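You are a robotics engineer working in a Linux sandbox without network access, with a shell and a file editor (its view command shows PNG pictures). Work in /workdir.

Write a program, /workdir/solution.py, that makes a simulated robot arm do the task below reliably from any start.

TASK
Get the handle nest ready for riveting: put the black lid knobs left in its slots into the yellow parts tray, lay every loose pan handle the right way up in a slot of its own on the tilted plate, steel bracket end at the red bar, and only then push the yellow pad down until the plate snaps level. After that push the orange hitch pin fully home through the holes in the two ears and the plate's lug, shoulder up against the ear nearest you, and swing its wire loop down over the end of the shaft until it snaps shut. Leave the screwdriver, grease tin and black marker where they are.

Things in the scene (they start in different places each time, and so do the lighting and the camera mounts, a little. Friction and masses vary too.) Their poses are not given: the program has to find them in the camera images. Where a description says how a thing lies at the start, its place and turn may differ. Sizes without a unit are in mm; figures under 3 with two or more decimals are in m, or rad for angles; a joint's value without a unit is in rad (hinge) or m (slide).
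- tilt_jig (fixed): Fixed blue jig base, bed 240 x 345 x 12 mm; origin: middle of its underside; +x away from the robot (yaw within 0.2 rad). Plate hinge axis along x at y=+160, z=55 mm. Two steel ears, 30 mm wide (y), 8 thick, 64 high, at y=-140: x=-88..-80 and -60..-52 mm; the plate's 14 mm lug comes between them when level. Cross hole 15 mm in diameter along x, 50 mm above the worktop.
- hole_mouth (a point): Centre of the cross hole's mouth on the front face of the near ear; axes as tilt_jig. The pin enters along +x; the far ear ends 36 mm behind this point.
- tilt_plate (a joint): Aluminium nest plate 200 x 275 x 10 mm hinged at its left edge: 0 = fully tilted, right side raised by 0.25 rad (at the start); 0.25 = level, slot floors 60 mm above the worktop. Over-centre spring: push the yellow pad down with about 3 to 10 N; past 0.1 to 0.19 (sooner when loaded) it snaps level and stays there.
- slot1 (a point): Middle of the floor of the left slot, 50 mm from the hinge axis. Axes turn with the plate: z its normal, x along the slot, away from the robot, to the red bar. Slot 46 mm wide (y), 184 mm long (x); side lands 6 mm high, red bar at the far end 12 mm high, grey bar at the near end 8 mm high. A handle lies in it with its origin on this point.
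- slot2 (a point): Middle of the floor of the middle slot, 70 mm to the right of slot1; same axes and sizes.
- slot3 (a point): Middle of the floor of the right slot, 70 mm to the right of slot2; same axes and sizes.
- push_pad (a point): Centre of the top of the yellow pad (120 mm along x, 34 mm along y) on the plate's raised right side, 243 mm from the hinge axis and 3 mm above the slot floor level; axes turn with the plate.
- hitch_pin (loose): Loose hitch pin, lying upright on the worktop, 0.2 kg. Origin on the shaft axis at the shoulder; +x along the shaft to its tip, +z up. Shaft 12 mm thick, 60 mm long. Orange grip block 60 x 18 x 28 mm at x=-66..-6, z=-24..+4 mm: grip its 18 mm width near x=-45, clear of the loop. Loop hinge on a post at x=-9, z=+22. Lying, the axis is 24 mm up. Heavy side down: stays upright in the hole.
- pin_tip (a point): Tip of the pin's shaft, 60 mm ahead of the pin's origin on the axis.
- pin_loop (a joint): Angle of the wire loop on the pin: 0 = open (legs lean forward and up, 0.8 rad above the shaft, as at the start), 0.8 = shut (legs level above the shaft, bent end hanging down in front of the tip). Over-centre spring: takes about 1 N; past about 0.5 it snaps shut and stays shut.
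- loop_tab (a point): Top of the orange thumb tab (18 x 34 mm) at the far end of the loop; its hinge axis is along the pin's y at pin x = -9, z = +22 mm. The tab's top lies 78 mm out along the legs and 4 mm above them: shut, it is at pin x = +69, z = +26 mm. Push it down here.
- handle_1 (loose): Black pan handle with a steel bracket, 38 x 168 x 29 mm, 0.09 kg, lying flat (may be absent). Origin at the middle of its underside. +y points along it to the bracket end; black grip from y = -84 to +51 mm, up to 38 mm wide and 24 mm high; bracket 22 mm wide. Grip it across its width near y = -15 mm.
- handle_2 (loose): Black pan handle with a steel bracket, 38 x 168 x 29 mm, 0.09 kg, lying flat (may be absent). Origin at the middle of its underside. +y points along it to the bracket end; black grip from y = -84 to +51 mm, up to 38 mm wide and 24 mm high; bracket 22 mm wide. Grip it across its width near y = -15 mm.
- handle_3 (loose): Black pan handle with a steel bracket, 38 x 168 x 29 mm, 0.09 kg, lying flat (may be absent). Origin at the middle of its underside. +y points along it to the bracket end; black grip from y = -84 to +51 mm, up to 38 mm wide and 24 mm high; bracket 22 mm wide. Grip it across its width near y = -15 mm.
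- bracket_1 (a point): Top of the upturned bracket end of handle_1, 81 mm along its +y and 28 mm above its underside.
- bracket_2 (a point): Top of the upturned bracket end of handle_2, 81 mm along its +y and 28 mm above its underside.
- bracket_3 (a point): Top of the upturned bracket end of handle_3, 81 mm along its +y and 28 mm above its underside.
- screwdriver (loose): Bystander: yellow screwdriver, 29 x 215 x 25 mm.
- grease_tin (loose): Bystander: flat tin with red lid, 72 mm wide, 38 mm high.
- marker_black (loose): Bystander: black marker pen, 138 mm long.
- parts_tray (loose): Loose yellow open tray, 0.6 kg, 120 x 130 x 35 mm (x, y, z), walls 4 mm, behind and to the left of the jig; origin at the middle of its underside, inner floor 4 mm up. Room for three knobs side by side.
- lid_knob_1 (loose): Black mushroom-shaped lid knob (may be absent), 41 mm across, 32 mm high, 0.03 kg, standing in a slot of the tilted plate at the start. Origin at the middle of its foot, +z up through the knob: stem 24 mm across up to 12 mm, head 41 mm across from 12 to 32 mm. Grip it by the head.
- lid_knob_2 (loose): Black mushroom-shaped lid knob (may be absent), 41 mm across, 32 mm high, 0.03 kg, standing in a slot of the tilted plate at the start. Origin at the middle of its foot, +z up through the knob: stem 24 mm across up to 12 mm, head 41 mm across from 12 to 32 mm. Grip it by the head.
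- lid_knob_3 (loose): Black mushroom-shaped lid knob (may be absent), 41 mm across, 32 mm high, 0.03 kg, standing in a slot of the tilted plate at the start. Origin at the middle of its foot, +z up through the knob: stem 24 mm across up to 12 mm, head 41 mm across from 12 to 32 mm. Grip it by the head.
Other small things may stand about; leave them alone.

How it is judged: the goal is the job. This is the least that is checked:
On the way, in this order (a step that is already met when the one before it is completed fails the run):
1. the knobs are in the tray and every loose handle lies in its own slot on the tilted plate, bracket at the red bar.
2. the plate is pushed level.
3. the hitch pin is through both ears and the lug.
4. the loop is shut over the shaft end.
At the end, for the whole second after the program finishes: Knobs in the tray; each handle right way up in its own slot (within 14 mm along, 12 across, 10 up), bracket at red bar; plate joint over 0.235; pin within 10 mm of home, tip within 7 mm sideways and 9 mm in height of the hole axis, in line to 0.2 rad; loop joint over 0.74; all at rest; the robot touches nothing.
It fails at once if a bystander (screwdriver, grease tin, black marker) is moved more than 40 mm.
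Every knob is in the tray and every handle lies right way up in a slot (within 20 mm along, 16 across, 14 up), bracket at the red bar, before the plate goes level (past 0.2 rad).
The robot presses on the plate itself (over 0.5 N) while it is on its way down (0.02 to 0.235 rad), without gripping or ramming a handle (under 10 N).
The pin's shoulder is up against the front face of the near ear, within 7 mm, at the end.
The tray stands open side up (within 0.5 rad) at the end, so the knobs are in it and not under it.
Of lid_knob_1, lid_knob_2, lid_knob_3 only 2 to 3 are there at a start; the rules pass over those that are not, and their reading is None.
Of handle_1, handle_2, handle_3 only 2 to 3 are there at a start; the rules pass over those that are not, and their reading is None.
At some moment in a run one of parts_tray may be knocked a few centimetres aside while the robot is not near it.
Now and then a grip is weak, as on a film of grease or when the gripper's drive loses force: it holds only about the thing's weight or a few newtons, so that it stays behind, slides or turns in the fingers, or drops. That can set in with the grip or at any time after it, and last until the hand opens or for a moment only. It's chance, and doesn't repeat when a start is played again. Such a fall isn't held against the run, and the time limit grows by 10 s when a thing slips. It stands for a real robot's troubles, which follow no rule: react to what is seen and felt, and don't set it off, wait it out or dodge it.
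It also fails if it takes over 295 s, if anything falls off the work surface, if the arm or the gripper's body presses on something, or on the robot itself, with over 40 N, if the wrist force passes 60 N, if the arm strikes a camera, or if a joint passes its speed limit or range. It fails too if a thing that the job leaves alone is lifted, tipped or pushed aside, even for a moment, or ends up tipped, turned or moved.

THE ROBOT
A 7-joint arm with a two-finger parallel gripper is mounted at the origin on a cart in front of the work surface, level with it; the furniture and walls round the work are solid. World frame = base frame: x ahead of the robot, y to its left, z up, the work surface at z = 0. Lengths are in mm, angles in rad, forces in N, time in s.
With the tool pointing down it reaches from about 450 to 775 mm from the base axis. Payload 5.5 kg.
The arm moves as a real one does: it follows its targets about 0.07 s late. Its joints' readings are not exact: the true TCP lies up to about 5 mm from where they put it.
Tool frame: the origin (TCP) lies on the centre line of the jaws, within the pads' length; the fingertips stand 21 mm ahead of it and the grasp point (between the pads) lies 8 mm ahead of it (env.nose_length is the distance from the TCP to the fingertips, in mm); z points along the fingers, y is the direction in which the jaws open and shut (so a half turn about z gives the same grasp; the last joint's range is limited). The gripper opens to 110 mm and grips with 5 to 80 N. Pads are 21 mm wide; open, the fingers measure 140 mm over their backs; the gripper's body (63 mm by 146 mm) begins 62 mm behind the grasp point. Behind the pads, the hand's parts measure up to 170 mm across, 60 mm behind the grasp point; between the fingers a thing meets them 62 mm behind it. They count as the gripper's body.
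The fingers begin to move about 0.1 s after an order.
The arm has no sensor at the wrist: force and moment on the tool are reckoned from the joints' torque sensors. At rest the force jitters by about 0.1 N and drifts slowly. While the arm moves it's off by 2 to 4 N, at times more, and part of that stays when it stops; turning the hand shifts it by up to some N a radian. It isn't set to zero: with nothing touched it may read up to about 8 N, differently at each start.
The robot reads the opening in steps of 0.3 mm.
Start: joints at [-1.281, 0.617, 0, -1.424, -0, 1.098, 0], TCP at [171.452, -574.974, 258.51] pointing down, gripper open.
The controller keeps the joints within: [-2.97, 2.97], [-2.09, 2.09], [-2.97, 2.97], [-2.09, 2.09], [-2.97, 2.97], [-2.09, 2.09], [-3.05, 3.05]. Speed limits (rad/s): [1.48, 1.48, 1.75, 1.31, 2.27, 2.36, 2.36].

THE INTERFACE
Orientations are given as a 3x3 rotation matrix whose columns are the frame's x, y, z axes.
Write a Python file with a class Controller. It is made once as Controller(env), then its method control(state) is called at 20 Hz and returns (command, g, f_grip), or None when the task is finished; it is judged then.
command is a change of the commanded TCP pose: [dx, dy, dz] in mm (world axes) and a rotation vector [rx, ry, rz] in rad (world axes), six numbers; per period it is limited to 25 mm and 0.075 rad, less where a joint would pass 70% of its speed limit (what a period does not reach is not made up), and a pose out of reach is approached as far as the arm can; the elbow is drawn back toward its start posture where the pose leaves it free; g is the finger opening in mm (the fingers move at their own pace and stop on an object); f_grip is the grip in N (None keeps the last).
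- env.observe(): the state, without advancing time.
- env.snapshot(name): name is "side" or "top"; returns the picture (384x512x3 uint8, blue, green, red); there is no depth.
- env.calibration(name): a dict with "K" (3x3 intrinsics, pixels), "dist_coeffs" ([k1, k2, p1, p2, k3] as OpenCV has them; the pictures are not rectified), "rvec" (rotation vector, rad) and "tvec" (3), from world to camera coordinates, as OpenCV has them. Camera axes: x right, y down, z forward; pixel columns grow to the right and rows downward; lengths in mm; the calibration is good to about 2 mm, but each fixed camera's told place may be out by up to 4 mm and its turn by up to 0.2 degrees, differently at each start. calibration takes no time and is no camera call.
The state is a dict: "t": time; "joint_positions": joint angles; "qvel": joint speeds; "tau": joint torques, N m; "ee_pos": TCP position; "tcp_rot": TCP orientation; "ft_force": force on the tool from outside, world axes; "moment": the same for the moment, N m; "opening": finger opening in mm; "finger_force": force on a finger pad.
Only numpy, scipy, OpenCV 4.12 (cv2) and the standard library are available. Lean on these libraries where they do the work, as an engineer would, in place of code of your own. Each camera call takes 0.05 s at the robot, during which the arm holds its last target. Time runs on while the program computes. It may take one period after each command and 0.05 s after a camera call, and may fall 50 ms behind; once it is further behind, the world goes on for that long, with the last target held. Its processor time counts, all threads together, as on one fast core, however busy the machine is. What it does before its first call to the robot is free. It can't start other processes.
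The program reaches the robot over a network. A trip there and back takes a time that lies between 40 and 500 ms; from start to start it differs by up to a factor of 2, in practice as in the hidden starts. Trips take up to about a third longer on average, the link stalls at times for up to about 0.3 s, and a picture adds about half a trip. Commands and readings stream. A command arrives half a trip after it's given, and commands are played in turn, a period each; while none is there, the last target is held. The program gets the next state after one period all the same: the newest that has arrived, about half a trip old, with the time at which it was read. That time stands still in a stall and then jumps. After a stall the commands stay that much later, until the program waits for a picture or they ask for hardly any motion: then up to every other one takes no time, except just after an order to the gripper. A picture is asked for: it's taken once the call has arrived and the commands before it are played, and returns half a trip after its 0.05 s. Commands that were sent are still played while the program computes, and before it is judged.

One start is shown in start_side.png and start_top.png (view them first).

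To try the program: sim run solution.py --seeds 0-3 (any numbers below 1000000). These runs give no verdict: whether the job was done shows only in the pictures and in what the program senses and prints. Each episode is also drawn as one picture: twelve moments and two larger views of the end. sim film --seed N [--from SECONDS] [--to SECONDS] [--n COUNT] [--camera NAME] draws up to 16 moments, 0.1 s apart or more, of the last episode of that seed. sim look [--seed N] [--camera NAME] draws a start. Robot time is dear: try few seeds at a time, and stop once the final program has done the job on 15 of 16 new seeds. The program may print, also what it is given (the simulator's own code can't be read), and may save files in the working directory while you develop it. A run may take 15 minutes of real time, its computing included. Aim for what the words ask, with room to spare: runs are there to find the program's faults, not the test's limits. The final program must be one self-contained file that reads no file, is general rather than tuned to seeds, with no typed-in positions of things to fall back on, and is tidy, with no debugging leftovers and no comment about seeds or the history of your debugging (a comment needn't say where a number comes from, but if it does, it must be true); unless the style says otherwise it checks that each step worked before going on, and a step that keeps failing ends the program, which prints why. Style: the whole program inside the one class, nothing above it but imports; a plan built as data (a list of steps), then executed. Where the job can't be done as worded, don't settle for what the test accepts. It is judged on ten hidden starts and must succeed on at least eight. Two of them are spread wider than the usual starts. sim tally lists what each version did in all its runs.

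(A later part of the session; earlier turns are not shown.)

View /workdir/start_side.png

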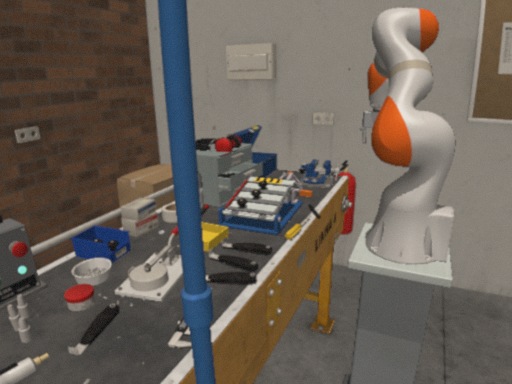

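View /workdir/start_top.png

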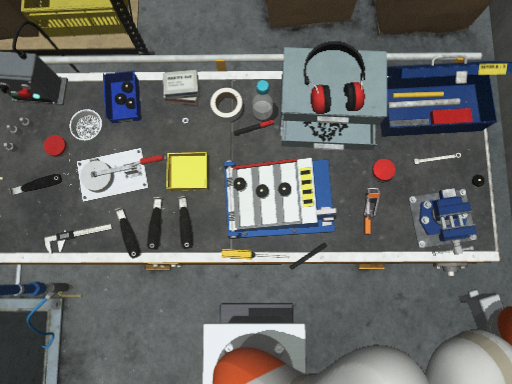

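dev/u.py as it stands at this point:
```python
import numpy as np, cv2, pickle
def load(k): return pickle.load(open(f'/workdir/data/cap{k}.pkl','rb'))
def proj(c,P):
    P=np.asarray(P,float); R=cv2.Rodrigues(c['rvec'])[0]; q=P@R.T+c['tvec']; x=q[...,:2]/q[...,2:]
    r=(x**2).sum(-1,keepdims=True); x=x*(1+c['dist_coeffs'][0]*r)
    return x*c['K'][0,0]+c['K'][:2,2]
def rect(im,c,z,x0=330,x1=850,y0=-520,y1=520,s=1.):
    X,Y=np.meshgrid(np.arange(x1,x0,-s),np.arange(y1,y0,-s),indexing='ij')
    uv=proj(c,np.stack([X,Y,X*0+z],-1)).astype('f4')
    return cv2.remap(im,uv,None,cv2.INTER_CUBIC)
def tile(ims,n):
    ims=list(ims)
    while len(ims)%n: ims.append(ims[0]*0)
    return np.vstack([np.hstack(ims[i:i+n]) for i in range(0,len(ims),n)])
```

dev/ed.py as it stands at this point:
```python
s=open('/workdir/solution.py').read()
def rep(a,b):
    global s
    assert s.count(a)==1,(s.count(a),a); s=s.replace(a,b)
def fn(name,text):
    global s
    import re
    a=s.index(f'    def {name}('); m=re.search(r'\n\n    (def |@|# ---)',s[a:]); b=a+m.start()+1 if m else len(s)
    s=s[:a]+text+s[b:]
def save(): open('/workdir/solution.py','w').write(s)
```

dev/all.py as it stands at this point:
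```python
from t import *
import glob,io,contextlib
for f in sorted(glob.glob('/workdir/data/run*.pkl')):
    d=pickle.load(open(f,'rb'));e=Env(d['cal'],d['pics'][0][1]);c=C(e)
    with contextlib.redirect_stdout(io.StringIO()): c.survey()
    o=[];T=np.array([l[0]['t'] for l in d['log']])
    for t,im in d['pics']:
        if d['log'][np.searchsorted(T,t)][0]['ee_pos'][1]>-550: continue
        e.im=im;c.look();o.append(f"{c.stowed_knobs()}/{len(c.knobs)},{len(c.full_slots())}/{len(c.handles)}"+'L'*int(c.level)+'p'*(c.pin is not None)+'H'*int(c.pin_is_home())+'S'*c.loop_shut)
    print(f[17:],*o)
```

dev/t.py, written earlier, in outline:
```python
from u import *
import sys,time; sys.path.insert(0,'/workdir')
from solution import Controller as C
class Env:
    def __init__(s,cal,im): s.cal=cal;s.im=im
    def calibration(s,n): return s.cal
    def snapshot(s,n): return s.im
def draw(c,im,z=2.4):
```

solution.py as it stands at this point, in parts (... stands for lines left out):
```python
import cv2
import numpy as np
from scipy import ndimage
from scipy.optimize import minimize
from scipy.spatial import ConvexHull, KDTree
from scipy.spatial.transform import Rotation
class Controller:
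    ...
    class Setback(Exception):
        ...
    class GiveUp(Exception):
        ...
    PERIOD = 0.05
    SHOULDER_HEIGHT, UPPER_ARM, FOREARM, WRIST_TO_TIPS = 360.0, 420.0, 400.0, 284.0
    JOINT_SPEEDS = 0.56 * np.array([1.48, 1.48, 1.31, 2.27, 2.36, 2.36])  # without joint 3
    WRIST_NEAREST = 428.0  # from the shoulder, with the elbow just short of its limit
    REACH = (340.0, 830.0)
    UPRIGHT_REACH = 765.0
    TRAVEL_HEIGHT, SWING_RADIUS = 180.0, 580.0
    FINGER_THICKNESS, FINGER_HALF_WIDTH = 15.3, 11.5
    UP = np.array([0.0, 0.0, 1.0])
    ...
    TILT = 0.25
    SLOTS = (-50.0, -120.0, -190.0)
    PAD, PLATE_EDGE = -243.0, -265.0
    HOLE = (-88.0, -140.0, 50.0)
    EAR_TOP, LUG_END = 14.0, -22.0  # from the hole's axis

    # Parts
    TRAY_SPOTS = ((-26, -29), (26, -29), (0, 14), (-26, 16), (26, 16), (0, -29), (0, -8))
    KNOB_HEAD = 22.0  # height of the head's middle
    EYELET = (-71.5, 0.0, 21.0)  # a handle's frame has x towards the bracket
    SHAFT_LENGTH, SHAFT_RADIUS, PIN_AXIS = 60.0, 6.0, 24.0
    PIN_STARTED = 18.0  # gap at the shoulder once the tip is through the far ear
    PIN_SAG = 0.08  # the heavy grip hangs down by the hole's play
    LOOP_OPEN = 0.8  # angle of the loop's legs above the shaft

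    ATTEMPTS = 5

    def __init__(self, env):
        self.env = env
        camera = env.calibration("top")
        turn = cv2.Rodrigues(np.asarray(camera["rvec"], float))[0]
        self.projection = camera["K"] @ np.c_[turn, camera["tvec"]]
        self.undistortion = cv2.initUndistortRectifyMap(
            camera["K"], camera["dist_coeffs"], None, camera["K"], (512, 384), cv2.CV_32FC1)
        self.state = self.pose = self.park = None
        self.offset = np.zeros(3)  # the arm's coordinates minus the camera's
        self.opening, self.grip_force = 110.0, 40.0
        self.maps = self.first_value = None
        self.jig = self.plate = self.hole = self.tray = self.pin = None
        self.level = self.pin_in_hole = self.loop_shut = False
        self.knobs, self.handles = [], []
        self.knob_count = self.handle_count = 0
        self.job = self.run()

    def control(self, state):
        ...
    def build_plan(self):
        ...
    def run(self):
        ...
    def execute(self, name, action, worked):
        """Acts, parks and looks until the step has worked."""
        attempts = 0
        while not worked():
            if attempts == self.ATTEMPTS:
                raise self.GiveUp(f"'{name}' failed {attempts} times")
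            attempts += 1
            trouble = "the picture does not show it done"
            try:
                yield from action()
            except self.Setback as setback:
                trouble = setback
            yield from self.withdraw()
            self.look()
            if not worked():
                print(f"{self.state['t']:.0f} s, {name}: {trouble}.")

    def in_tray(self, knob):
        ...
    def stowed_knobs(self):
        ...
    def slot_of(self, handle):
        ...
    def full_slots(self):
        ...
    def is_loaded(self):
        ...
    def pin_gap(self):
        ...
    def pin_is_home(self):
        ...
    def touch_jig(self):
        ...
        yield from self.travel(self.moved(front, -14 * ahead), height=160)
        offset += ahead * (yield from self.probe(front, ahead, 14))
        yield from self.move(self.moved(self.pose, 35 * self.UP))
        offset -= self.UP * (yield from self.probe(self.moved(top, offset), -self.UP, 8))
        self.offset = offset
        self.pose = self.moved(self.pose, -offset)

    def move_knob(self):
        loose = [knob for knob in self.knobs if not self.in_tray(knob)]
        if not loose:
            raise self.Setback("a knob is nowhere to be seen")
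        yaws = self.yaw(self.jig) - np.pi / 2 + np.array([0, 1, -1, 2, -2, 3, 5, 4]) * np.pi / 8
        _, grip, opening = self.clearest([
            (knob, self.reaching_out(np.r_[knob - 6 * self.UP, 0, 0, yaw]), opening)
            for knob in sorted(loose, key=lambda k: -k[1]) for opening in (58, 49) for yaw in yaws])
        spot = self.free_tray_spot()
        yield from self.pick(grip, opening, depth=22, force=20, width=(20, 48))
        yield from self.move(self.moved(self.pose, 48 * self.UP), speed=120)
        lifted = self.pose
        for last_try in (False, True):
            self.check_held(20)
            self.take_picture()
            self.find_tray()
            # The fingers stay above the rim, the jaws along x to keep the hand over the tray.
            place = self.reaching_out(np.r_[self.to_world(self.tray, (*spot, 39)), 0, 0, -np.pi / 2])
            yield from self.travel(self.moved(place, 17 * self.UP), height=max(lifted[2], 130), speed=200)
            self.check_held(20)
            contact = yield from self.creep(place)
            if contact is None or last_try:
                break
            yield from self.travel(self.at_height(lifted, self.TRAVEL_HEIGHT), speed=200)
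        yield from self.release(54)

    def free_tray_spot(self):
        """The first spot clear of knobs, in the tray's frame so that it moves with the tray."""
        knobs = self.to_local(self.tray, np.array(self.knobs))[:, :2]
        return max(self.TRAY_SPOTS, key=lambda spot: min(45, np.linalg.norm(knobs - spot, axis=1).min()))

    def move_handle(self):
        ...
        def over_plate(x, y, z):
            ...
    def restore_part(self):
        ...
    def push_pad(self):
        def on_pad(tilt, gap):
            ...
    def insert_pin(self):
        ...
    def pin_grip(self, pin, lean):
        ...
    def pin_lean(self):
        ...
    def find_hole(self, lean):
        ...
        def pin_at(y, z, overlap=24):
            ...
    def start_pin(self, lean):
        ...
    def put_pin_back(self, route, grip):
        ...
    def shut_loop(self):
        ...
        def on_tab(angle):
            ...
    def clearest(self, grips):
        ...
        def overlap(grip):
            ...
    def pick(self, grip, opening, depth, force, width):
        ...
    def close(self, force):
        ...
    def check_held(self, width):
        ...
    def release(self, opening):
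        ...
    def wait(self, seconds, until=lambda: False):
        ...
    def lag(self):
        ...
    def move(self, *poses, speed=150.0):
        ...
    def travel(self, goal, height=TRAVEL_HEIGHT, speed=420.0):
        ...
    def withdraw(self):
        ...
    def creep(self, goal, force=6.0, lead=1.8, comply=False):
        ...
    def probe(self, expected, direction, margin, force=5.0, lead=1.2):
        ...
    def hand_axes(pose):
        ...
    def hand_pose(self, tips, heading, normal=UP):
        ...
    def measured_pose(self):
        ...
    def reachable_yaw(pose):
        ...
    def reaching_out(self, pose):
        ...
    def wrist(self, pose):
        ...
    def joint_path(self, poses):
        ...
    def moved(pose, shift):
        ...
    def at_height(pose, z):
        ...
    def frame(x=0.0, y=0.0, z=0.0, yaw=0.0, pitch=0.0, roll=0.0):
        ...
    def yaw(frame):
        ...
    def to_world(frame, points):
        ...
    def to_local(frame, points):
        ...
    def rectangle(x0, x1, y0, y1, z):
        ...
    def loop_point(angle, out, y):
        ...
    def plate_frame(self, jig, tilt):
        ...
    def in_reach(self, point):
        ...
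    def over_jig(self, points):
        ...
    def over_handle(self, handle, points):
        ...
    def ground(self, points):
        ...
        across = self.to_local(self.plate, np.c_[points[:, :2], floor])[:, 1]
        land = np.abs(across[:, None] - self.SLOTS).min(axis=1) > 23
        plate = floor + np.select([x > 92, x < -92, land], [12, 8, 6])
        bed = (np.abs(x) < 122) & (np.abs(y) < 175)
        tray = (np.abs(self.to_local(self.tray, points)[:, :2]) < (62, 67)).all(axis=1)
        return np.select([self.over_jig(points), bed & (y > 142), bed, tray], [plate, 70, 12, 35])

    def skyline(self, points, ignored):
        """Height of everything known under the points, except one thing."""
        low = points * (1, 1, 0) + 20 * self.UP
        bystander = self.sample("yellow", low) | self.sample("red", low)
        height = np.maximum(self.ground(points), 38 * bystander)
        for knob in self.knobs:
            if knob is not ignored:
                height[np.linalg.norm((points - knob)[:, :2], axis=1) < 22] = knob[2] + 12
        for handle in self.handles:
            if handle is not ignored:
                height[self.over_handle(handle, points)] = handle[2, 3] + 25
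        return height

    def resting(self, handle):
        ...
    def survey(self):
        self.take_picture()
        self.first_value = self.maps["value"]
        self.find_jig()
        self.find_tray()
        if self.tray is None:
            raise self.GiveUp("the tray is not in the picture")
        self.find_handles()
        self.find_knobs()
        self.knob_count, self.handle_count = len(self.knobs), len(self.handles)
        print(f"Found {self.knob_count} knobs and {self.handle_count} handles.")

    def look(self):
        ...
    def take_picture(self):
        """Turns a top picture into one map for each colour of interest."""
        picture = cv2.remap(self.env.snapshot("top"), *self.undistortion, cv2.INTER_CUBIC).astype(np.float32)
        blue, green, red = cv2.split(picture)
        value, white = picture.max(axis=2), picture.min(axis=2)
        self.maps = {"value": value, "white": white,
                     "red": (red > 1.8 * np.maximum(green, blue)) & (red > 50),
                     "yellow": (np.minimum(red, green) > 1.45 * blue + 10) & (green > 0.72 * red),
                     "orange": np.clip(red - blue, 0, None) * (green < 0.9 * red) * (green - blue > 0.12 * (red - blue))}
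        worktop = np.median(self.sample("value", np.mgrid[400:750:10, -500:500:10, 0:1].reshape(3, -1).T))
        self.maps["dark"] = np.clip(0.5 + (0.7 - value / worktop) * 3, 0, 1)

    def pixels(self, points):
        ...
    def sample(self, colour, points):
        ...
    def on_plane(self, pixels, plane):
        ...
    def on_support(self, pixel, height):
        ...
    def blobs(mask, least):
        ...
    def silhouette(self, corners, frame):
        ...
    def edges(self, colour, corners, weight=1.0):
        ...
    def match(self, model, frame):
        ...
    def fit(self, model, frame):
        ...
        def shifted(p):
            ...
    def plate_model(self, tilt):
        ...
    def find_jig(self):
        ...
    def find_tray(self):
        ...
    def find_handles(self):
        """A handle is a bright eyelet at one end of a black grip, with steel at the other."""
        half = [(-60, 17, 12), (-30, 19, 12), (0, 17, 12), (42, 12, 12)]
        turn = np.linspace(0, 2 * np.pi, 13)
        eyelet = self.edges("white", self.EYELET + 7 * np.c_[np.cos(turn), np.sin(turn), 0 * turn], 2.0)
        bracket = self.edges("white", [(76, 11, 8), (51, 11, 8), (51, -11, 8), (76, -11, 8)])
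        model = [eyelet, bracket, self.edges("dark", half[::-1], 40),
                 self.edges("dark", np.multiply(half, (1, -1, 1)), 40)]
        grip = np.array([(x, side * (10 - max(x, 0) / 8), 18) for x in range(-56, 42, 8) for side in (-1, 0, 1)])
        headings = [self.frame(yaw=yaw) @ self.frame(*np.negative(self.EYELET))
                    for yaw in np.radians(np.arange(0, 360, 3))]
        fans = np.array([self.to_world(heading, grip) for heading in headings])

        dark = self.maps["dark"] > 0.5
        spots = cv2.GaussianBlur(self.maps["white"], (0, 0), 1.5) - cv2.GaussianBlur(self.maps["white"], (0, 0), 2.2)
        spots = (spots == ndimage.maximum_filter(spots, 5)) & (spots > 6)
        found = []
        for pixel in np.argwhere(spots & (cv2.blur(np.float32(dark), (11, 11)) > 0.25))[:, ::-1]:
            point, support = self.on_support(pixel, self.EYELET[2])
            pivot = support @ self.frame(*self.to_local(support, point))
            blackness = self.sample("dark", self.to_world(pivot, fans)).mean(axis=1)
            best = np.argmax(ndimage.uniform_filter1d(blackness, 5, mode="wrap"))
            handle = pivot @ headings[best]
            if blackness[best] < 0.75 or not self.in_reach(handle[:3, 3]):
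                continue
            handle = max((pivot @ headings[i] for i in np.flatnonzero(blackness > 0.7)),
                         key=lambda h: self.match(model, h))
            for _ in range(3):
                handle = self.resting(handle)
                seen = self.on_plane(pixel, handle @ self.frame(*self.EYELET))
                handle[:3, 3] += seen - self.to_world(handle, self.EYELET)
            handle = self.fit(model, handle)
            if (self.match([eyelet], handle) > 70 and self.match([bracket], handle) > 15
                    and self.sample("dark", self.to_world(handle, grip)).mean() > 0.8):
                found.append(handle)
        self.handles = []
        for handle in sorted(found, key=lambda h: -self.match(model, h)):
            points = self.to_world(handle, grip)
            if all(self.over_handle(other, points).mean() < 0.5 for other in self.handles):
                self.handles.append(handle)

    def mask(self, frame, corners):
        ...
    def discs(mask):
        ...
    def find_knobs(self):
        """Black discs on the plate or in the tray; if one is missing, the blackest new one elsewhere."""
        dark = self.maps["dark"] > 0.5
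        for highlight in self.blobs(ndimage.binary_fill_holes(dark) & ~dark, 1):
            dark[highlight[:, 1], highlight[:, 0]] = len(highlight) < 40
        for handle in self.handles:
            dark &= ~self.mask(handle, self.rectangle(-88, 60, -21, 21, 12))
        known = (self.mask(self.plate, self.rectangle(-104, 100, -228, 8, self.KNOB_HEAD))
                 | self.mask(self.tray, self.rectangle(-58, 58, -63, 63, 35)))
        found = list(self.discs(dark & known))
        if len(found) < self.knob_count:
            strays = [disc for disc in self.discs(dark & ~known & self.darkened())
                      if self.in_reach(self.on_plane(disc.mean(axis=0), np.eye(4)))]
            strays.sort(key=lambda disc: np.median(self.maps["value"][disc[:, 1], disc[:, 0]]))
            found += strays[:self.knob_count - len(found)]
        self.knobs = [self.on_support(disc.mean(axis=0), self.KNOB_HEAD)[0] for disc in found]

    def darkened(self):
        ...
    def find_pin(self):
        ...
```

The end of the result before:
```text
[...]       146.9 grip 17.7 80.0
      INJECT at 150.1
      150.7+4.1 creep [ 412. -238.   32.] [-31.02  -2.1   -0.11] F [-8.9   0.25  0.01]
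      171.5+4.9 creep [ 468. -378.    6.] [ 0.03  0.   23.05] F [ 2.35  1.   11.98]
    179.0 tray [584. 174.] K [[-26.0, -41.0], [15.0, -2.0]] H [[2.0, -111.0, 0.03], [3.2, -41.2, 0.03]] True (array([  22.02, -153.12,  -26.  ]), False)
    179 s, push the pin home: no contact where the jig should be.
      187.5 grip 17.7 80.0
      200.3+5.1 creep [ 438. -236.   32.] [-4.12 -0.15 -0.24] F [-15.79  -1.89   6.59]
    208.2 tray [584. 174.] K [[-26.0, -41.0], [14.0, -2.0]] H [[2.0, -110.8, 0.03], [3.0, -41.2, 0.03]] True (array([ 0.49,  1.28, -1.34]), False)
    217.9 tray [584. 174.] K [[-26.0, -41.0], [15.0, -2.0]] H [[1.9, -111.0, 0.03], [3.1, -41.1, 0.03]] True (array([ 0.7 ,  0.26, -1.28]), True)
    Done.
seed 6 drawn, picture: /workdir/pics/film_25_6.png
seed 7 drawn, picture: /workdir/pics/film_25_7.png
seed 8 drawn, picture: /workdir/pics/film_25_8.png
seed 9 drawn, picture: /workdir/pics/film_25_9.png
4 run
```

```bash
cd /workdir/dev; python3 -c "
from u import *
o=[]
for i,ks in ((16445,(3,-7,-1)),(17006,(3,-1)),(32203,(3,-1)),(29474,(3,-1))):
  d=pickle.load(open(f'../data/run{i}.pkl','rb'))
  for k in ks: o.append(cv2.resize(d['pics'][k][1][135:255,135:275],None,fx=4.5,fy=4.5,interpolation=cv2.INTER_CUBIC))
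cv2.imwrite('/tmp/b.png',tile(o,3))"
```

View /tmp/b.png

View /workdir/pics/film_25_8.png

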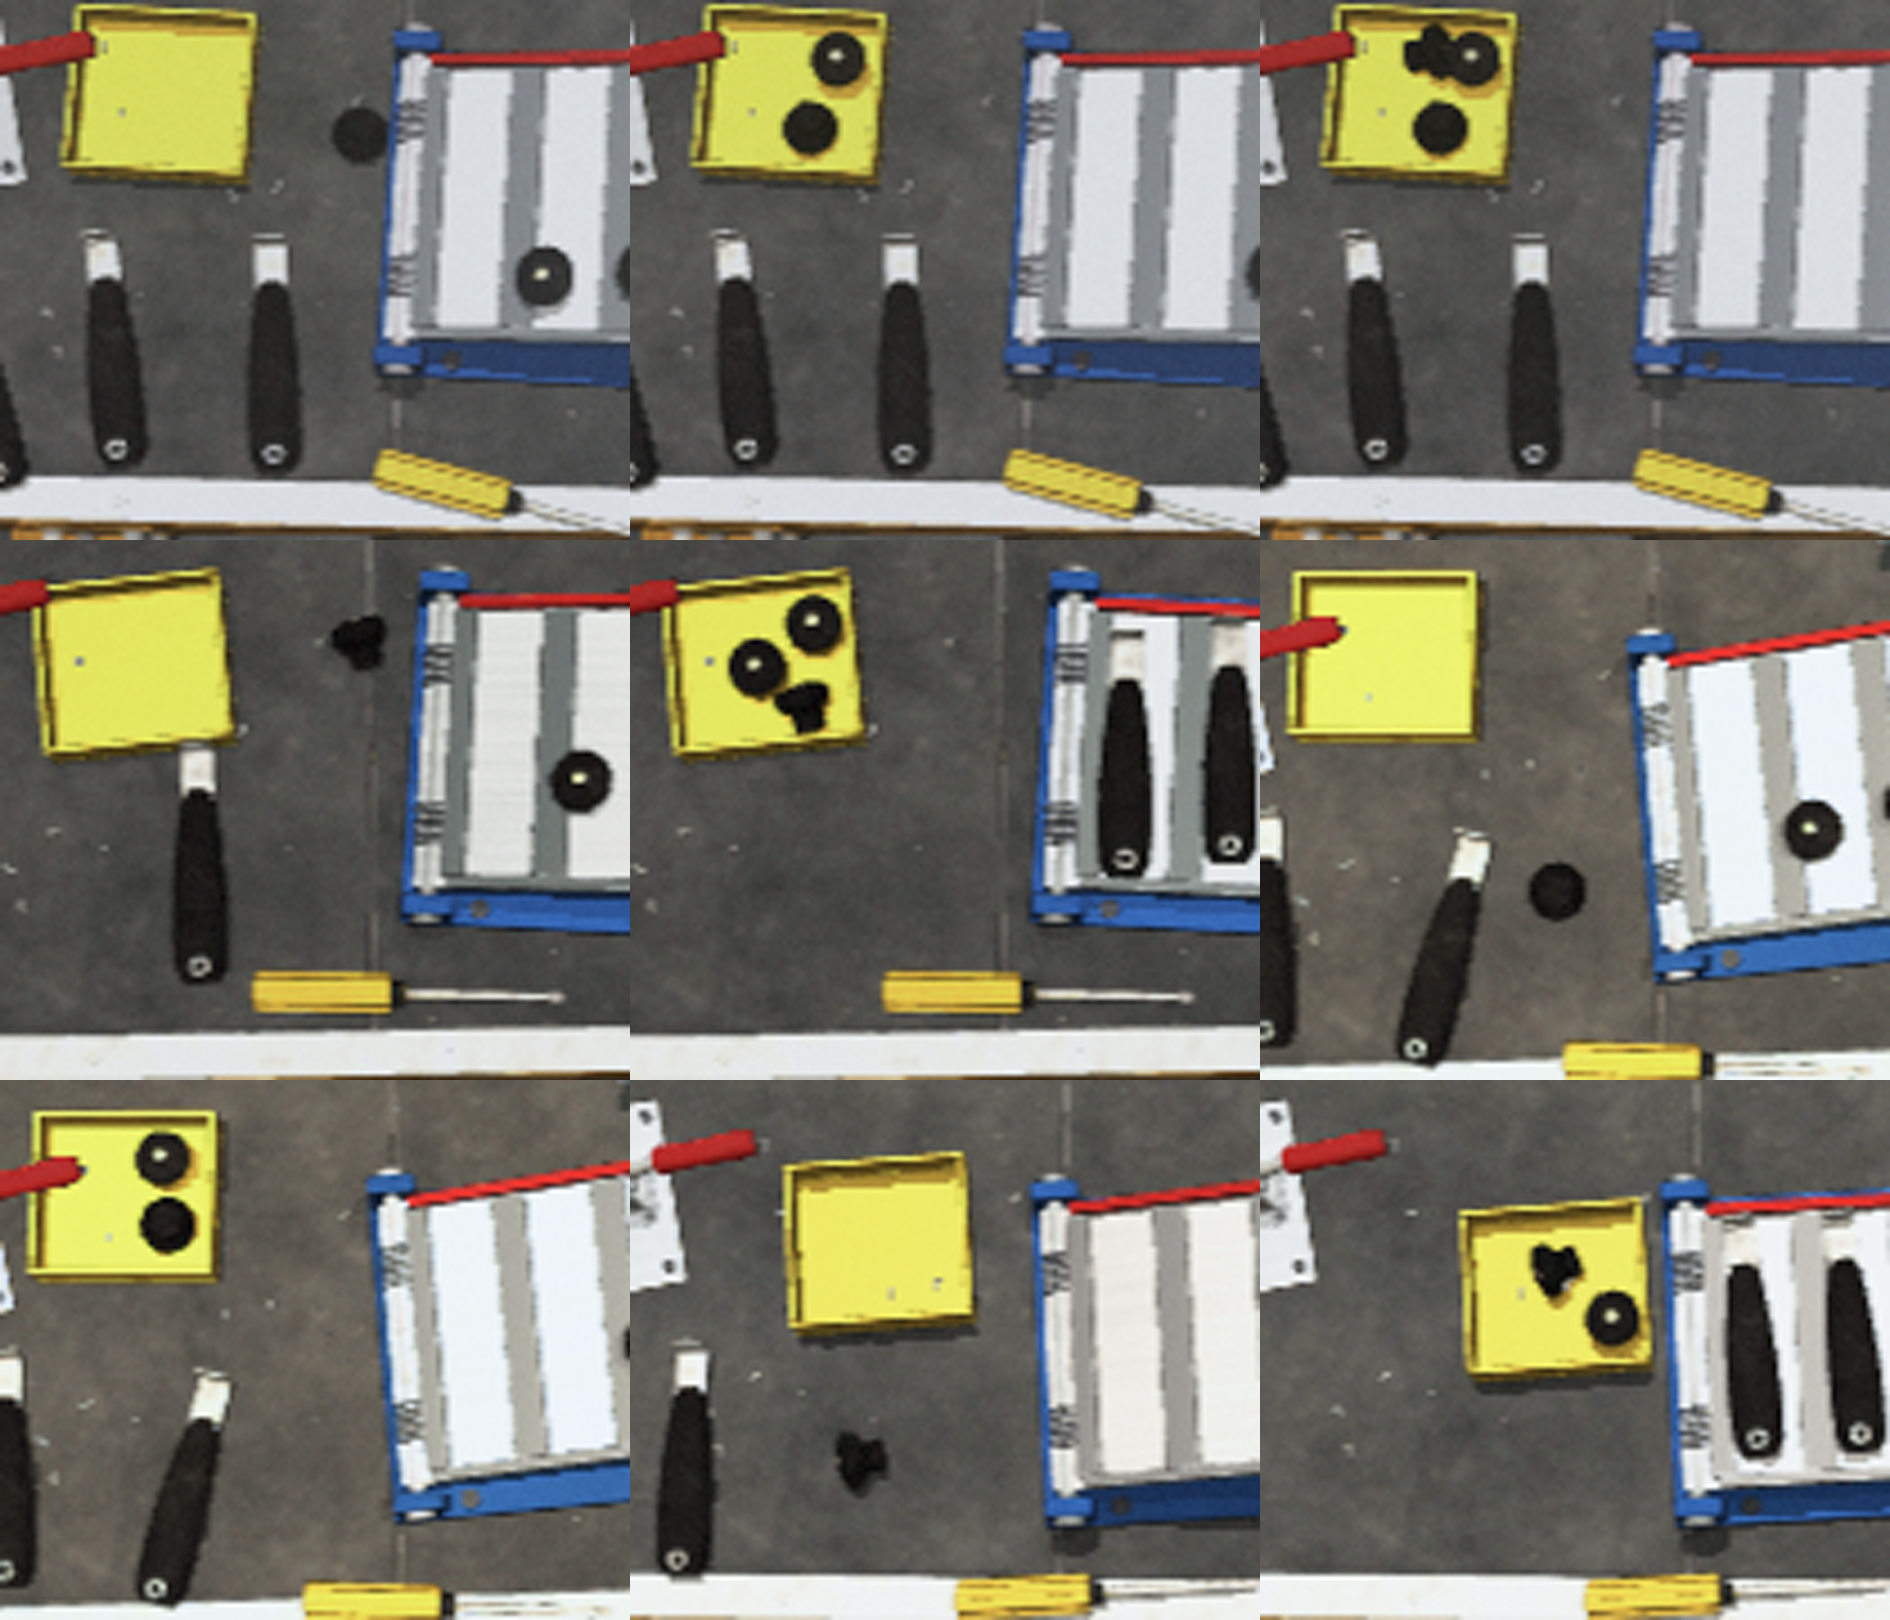

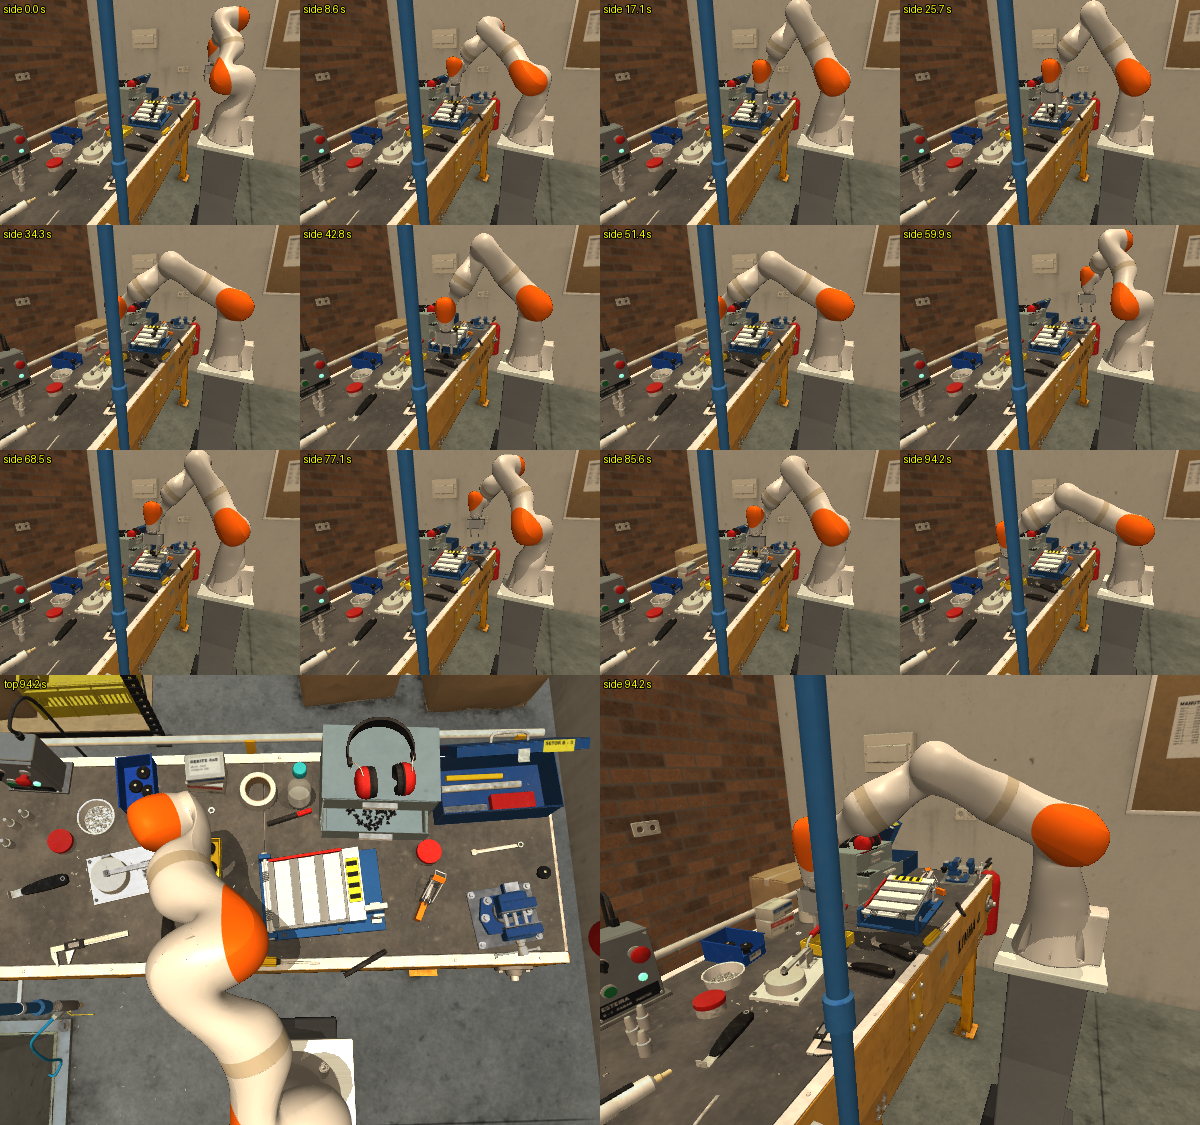

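```bash
cd /workdir/dev; python3 - <<'E'
from ed import *
fn('move_knob','''    def move_knob(self):
        loose = sorted((knob for knob in self.knobs if not self.in_tray(knob)), key=lambda k: -k[1])
        if not loose:
            raise self.Setback("a knob is nowhere to be seen")
        grips = []
        for knob in loose:
            tips = knob - (6 if self.over_jig(knob) else 11) * self.UP  # a fallen one may lie head down
            grips += [(knob, self.reaching_out(np.r_[tips, 0, 0, self.yaw(self.jig) + turn * np.pi / 8]), opening)
                      for opening in (58, 49) for turn in (-4, -3, -5, -2, -6, -1, 1, 0)]
        _, grip, opening = self.clearest(grips)
        taken = self.to_local(self.tray, np.array(self.knobs))  # these move with the tray
        yield from self.pick(grip, opening, depth=17, force=20, width=(20, 48))
        yield from self.move(self.moved(self.pose, 48 * self.UP), speed=120)
        lifted = self.pose
        for last_try in (False, True):
            self.check_held(20)
            self.take_picture()
            self.find_tray()
            place = self.place_in_tray(taken)
            yield from self.travel(self.moved(place, 15 * self.UP), height=max(lifted[2], 130), speed=200)
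            self.check_held(20)
            contact = yield from self.creep(place)
            if contact is None or last_try:
                break
            yield from self.travel(self.at_height(lifted, self.TRAVEL_HEIGHT), speed=200)
        yield from self.release(54)
''')
fn('free_tray_spot','''    def place_in_tray(self, taken):
        """The pose for letting a knob go: the hand free, the fingers just above the rim, the spot empty.

        Leaning to the right by the plate's tilt stands the knob upright; leaning further gets
        the hand past something that overhangs the tray.
        """
        places = []
        for lean in (self.TILT, 2 * self.TILT):
            for spot in self.TRAY_SPOTS:
                tips = self.to_world(self.tray, (*spot, 38 + self.FINGER_HALF_WIDTH * np.sin(lean)))
                pose = self.reaching_out(np.r_[tips, lean, 0, -np.pi / 2])
                points = self.hand_underside(pose, 54)
                blocked = np.count_nonzero(self.overhang(points) > points[:, 2])
                gap = min(45, np.linalg.norm(taken[:, :2] - spot, axis=1).min())
                places.append(((blocked, -gap), pose))
        return min(places, key=lambda place: place[0])[1]
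''')
fn('clearest','''    def hand_underside(self, pose, opening):
        """Points that cover the fingertips and the underside of the gripper's body, with a margin."""
        tips = [(x, side * (opening / 2 + y), 0) for x in (-13, 0, 13) for side in (-1, 1)
                for y in np.linspace(0, self.FINGER_THICKNESS + 2, 7)]
        body = np.mgrid[-34:35:17, -88:89:16, -72:-71].reshape(3, -1).T
        return pose[:3] + np.vstack([tips, body]) @ self.hand_axes(pose).T

    def clearest(self, grips):
        """Of (thing, pose, opening), the first that leaves the hand free, or else the least cramped."""
        def overlap(grip):
            thing, pose, opening = grip
            points = self.hand_underside(pose, opening)
            depths = np.clip(self.skyline(points, thing) - points[:, 2], 0, None)
            too_deep = depths.max() > 20  # would be met before the hand has slowed down
            return too_deep, depths.sum()

        best = min(grips, key=overlap)
        if overlap(best)[0]:
            raise self.GiveUp("a part lies where the gripper has no room")
        return best
''')
rep('''        low = points * (1, 1, 0) + 20 * self.UP
        bystander = self.sample("yellow", low) | self.sample("red", low)
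        height = np.maximum(self.ground(points), 38 * bystander)
''','''        screwdriver = 27 * self.sample("yellow", points * (1, 1, 0) + 20 * self.UP)
        height = np.max([self.ground(points), self.overhang(points), screwdriver], axis=0)
''')
rep('''    def skyline(self''','''    def overhang(self, points):
        """Height of red things off the jig: each is taken to be as tall as the clamp's lever."""
        return self.LEVER_HEIGHT * self.sample("tall", points * (1, 1, 0) + (self.LEVER_HEIGHT - 20) * self.UP)

    def skyline(self''')
rep('''    ATTEMPTS = 5''','''    LEVER_HEIGHT = 145.0
    ATTEMPTS = 5''')
rep('((-26, -29), (26, -29), (0, 14), (-26, 16), (26, 16), (0, -29), (0, -8))','((-26, -27), (26, -27), (0, 18), (-26, 22), (26, 22), (0, 32), (0, 5), (0, -8), (0, -20), (0, -32))')
rep('''        self.maps = {"value": value, "white": white,
                     "red": (red > 1.8 * np.maximum(green, blue)) & (red > 50),
                     "yellow": (np.minimum(red, green) > 1.45 * blue + 10) & (green > 0.72 * red),
                     "orange": np.clip(red - blue, 0, None) * (green < 0.9 * red) * (green - blue > 0.12 * (red - blue))}
''','''        self.maps.update(
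            value=value, white=white,
            red=(red > 1.8 * np.maximum(green, blue)) & (red > 50),
            yellow=(np.minimum(red, green) > 1.45 * blue + 10) & (green > 0.72 * red),
            orange=np.clip(red - blue, 0, None) * (green < 0.9 * red) * (green - blue > 0.12 * (red - blue)))
''')
rep('self.maps = self.first_value = None','self.maps, self.first_value = {}, None')
rep('''        self.find_jig()
        self.find_tray()
''','''        self.find_jig()
        red = self.maps["red"] & ~self.mask(self.plate, self.rectangle(-115, 115, -280, 20, 10))
        self.maps["tall"] = ndimage.binary_dilation(ndimage.binary_opening(red), iterations=3)
        self.find_tray()
''')
rep('''            yield from self.withdraw()
            self.look()
            if not worked():''','''            if not worked():
                yield from self.withdraw()
                self.look()
            if not worked():''')
rep('"""Acts, parks and looks until the step has worked."""','"""Acts until the step has worked; unless touch has shown that, it parks and looks."""')
rep('''(0.7 - value / worktop) * 3, 0, 1)
''','''(0.7 - value / worktop) * 3, 0, 1)
        self.maps["dull"] = (value < 1.05 * worktop) & (value - white < 0.45 * value + 6)
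''')
fn('discs','''    def discs(mask, least):
        """Covers a mask with knob-sized discs, the fullest first; yields the pixels of each."""
        pixels = np.argwhere(mask)[:, ::-1]
        for _ in range(8):
            counts = KDTree(pixels).query_ball_point(pixels, 6.5, return_length=True)
            if counts.max(initial=0) < least:
                return
            inside = np.linalg.norm(pixels - pixels[np.argmax(counts)], axis=1) < 7.5
            yield pixels[inside]
            pixels = pixels[~inside]
''')
rep('''        known = (self.mask(self.plate, self.rectangle(-104, 100, -228, 8, self.KNOB_HEAD))
                 | self.mask(self.tray, self.rectangle(-58, 58, -63, 63, 35)))
        found = list(self.discs(dark & known))
''','''        plate = self.mask(self.plate, self.rectangle(-104, 100, -228, 8, self.KNOB_HEAD))
        tray = self.mask(self.tray, self.rectangle(-58, 58, -63, 63, 35))
        # In the tray a knob may be partly hidden by another.
        found = [*self.discs(dark & plate, 70), *self.discs(ndimage.binary_opening(dark & tray & ~plate), 35)]
''')
rep('self.discs(dark & ~known & self.darkened())','self.discs(dark & ~plate & ~tray & self.darkened(), 60)')
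rep('''        self.maps["dull"] = (value < 1.05 * worktop) & (value - white < 0.45 * value + 6)
''','')
rep('''        dark = self.maps["dark"] > 0.5
        for highlight''','''        dark = (self.maps["dark"] > 0.25) & ~self.maps["yellow"]
        for highlight''')
save()
E
python3 all.py; cat > m.py <<'E'
from t import *
import glob,io,contextlib
D=[(load(k)['cal']['top'],[(0,load(k)['top'][0])],None) for k in range(12)]
for cal,p,_ in D:
    c=C(Env(cal,p[0][1]))
    with contextlib.redirect_stdout(io.StringIO()): c.survey()
    w=np.median(c.sample("value", np.mgrid[400:750:10, -500:500:10, 0:1].reshape(3, -1).T))
    r=[np.percentile(c.sample('value',k+np.array([(14*np.cos(a),14*np.sin(a),5) for a in range(20)])),80)/w for k in c.knobs]
    P=c.on_plane(np.argwhere(c.maps['red'])[:,::-1],c.frame(z=125));P=P[(abs(P[:,0]-660)<60)&(abs(P[:,1]-300)<100)]
    print(np.array(r),P[np.argmin(P[:,1])])
for y in (230,250,270,290,305):
    c.tray=c.frame(665,y);T=[(200,200,0)]
    for i in range(3): p=c.place_in_tray(np.array(T));T.append(c.to_local(c.tray,p[:3]));print(y,T[-1],p[3],end=' | ')
    print()
E
python3 m.py
```

```text
16445.pkl 0/3,0/3 0/3,0/3 0/3,0/3 1/3,0/3 2/3,0/3 3/3,0/3 3/3,0/3 3/3,0/3 3/3,0/3 3/3,0/3
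17006.pkl 0/3,0/2 0/3,0/2 0/3,0/2 1/3,0/2 2/3,0/2 3/3,0/2 3/3,1/2 3/3,2/2 3/3,2/2Lp 3/3,2/2Lp 3/3,2/2LpH 3/3,2/2LpHS
20366.pkl 0/2,0/3 0/2,0/3 1/2,0/3 2/2,0/3 2/2,1/3 2/2,2/3 2/2,3/3 2/2,3/3Lp
22277.pkl 0/3,0/2 0/3,0/2 1/3,0/2 2/3,0/2 3/3,0/2 3/3,1/2 3/3,2/2 3/3,2/2Lp
29474.pkl 0/2,0/2 0/2,0/2 0/2,0/2 1/2,0/2 2/2,0/2 2/2,0/2 2/2,1/2 2/2,2/2 2/2,2/2Lp 2/2,2/2Lp 2/2,2/2LpH 2/2,2/2LpHS
29976.pkl 0/3,0/2 0/3,0/2 1/3,0/2 2/3,0/2 3/3,0/2 3/3,1/2 3/3,2/2 3/3,2/2Lp 3/3,2/2Lp 3/3,2/2LpH 3/3,2/2LpHS
32203.pkl 0/3,0/2 0/3,0/2 0/3,0/2 1/3,0/2 2/3,0/2
38323.pkl 0/2,0/2 0/2,0/2 1/2,0/2 2/2,0/2 2/2,1/2 2/2,2/2 2/2,2/2Lp 2/2,2/2LpH 2/2,2/2LpH 2/2,2/2LpH 2/2,2/2LpH 2/2,2/2LpH
44151.pkl 0/3,0/2 0/3,0/2 1/3,0/2 2/3,0/2 3/3,0/2 3/3,1/2 3/3,2/2 3/3,2/2Lp
7569.pkl 0/2,0/2 0/2,0/2 1/2,0/2 2/2,0/2 2/2,1/2 2/2,2/2 2/2,2/2Lp 2/2,2/2LpH 2/2,2/2LpH 2/2,2/2LpH 2/2,2/2LpH 2/2,2/2LpH
[0.34 0.4 ] [651.95 278.7  125.  ]
[0.32 0.37] [648.05 280.77 125.  ]
[0.35 0.38] [649.88 274.53 125.  ]
[0.32 0.36 0.36] [645.97 277.   125.  ]
[0.35 0.4  0.38] [654.31 278.98 125.  ]
[0.3  0.37 0.35] [649.27 278.12 125.  ]
[0.58 0.6  0.56] [649.07 277.17 125.  ]
[0.3  0.37 0.36] [651.88 279.53 125.  ]
[0.51 0.55] [649.02 279.47 125.  ]
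[0.32 0.37 0.37] [649.67 277.44 125.  ]
[0.41 0.33] [653.77 278.56 125.  ]
[0.35 0.4 ] [643.37 277.63 125.  ]
230 [-26.   -27.    40.85] 0.25 | 230 [ 26.   -27.    40.85] 0.25 | 230 [ 0.   18.   40.85] 0.25 | 
250 [-26.   -27.    40.85] 0.25 | 250 [ 26.   -27.    40.85] 0.25 | 250 [ 0.    5.   40.85] 0.25 | 
270 [-26.   -27.    40.85] 0.25 | 270 [ 26.   -27.    40.85] 0.25 | 270 [ 0.   -8.   43.51] 0.5 | 
290 [-26.   -27.    43.51] 0.5 | 290 [  0.   -32.    43.51] 0.5 | 290 [-26.   -27.    43.51] 0.5 | 
305 [-26.   -27.    43.51] 0.5 | 305 [-26.   -27.    43.51] 0.5 | 305 [-26.   -27.    43.51] 0.5 |
```

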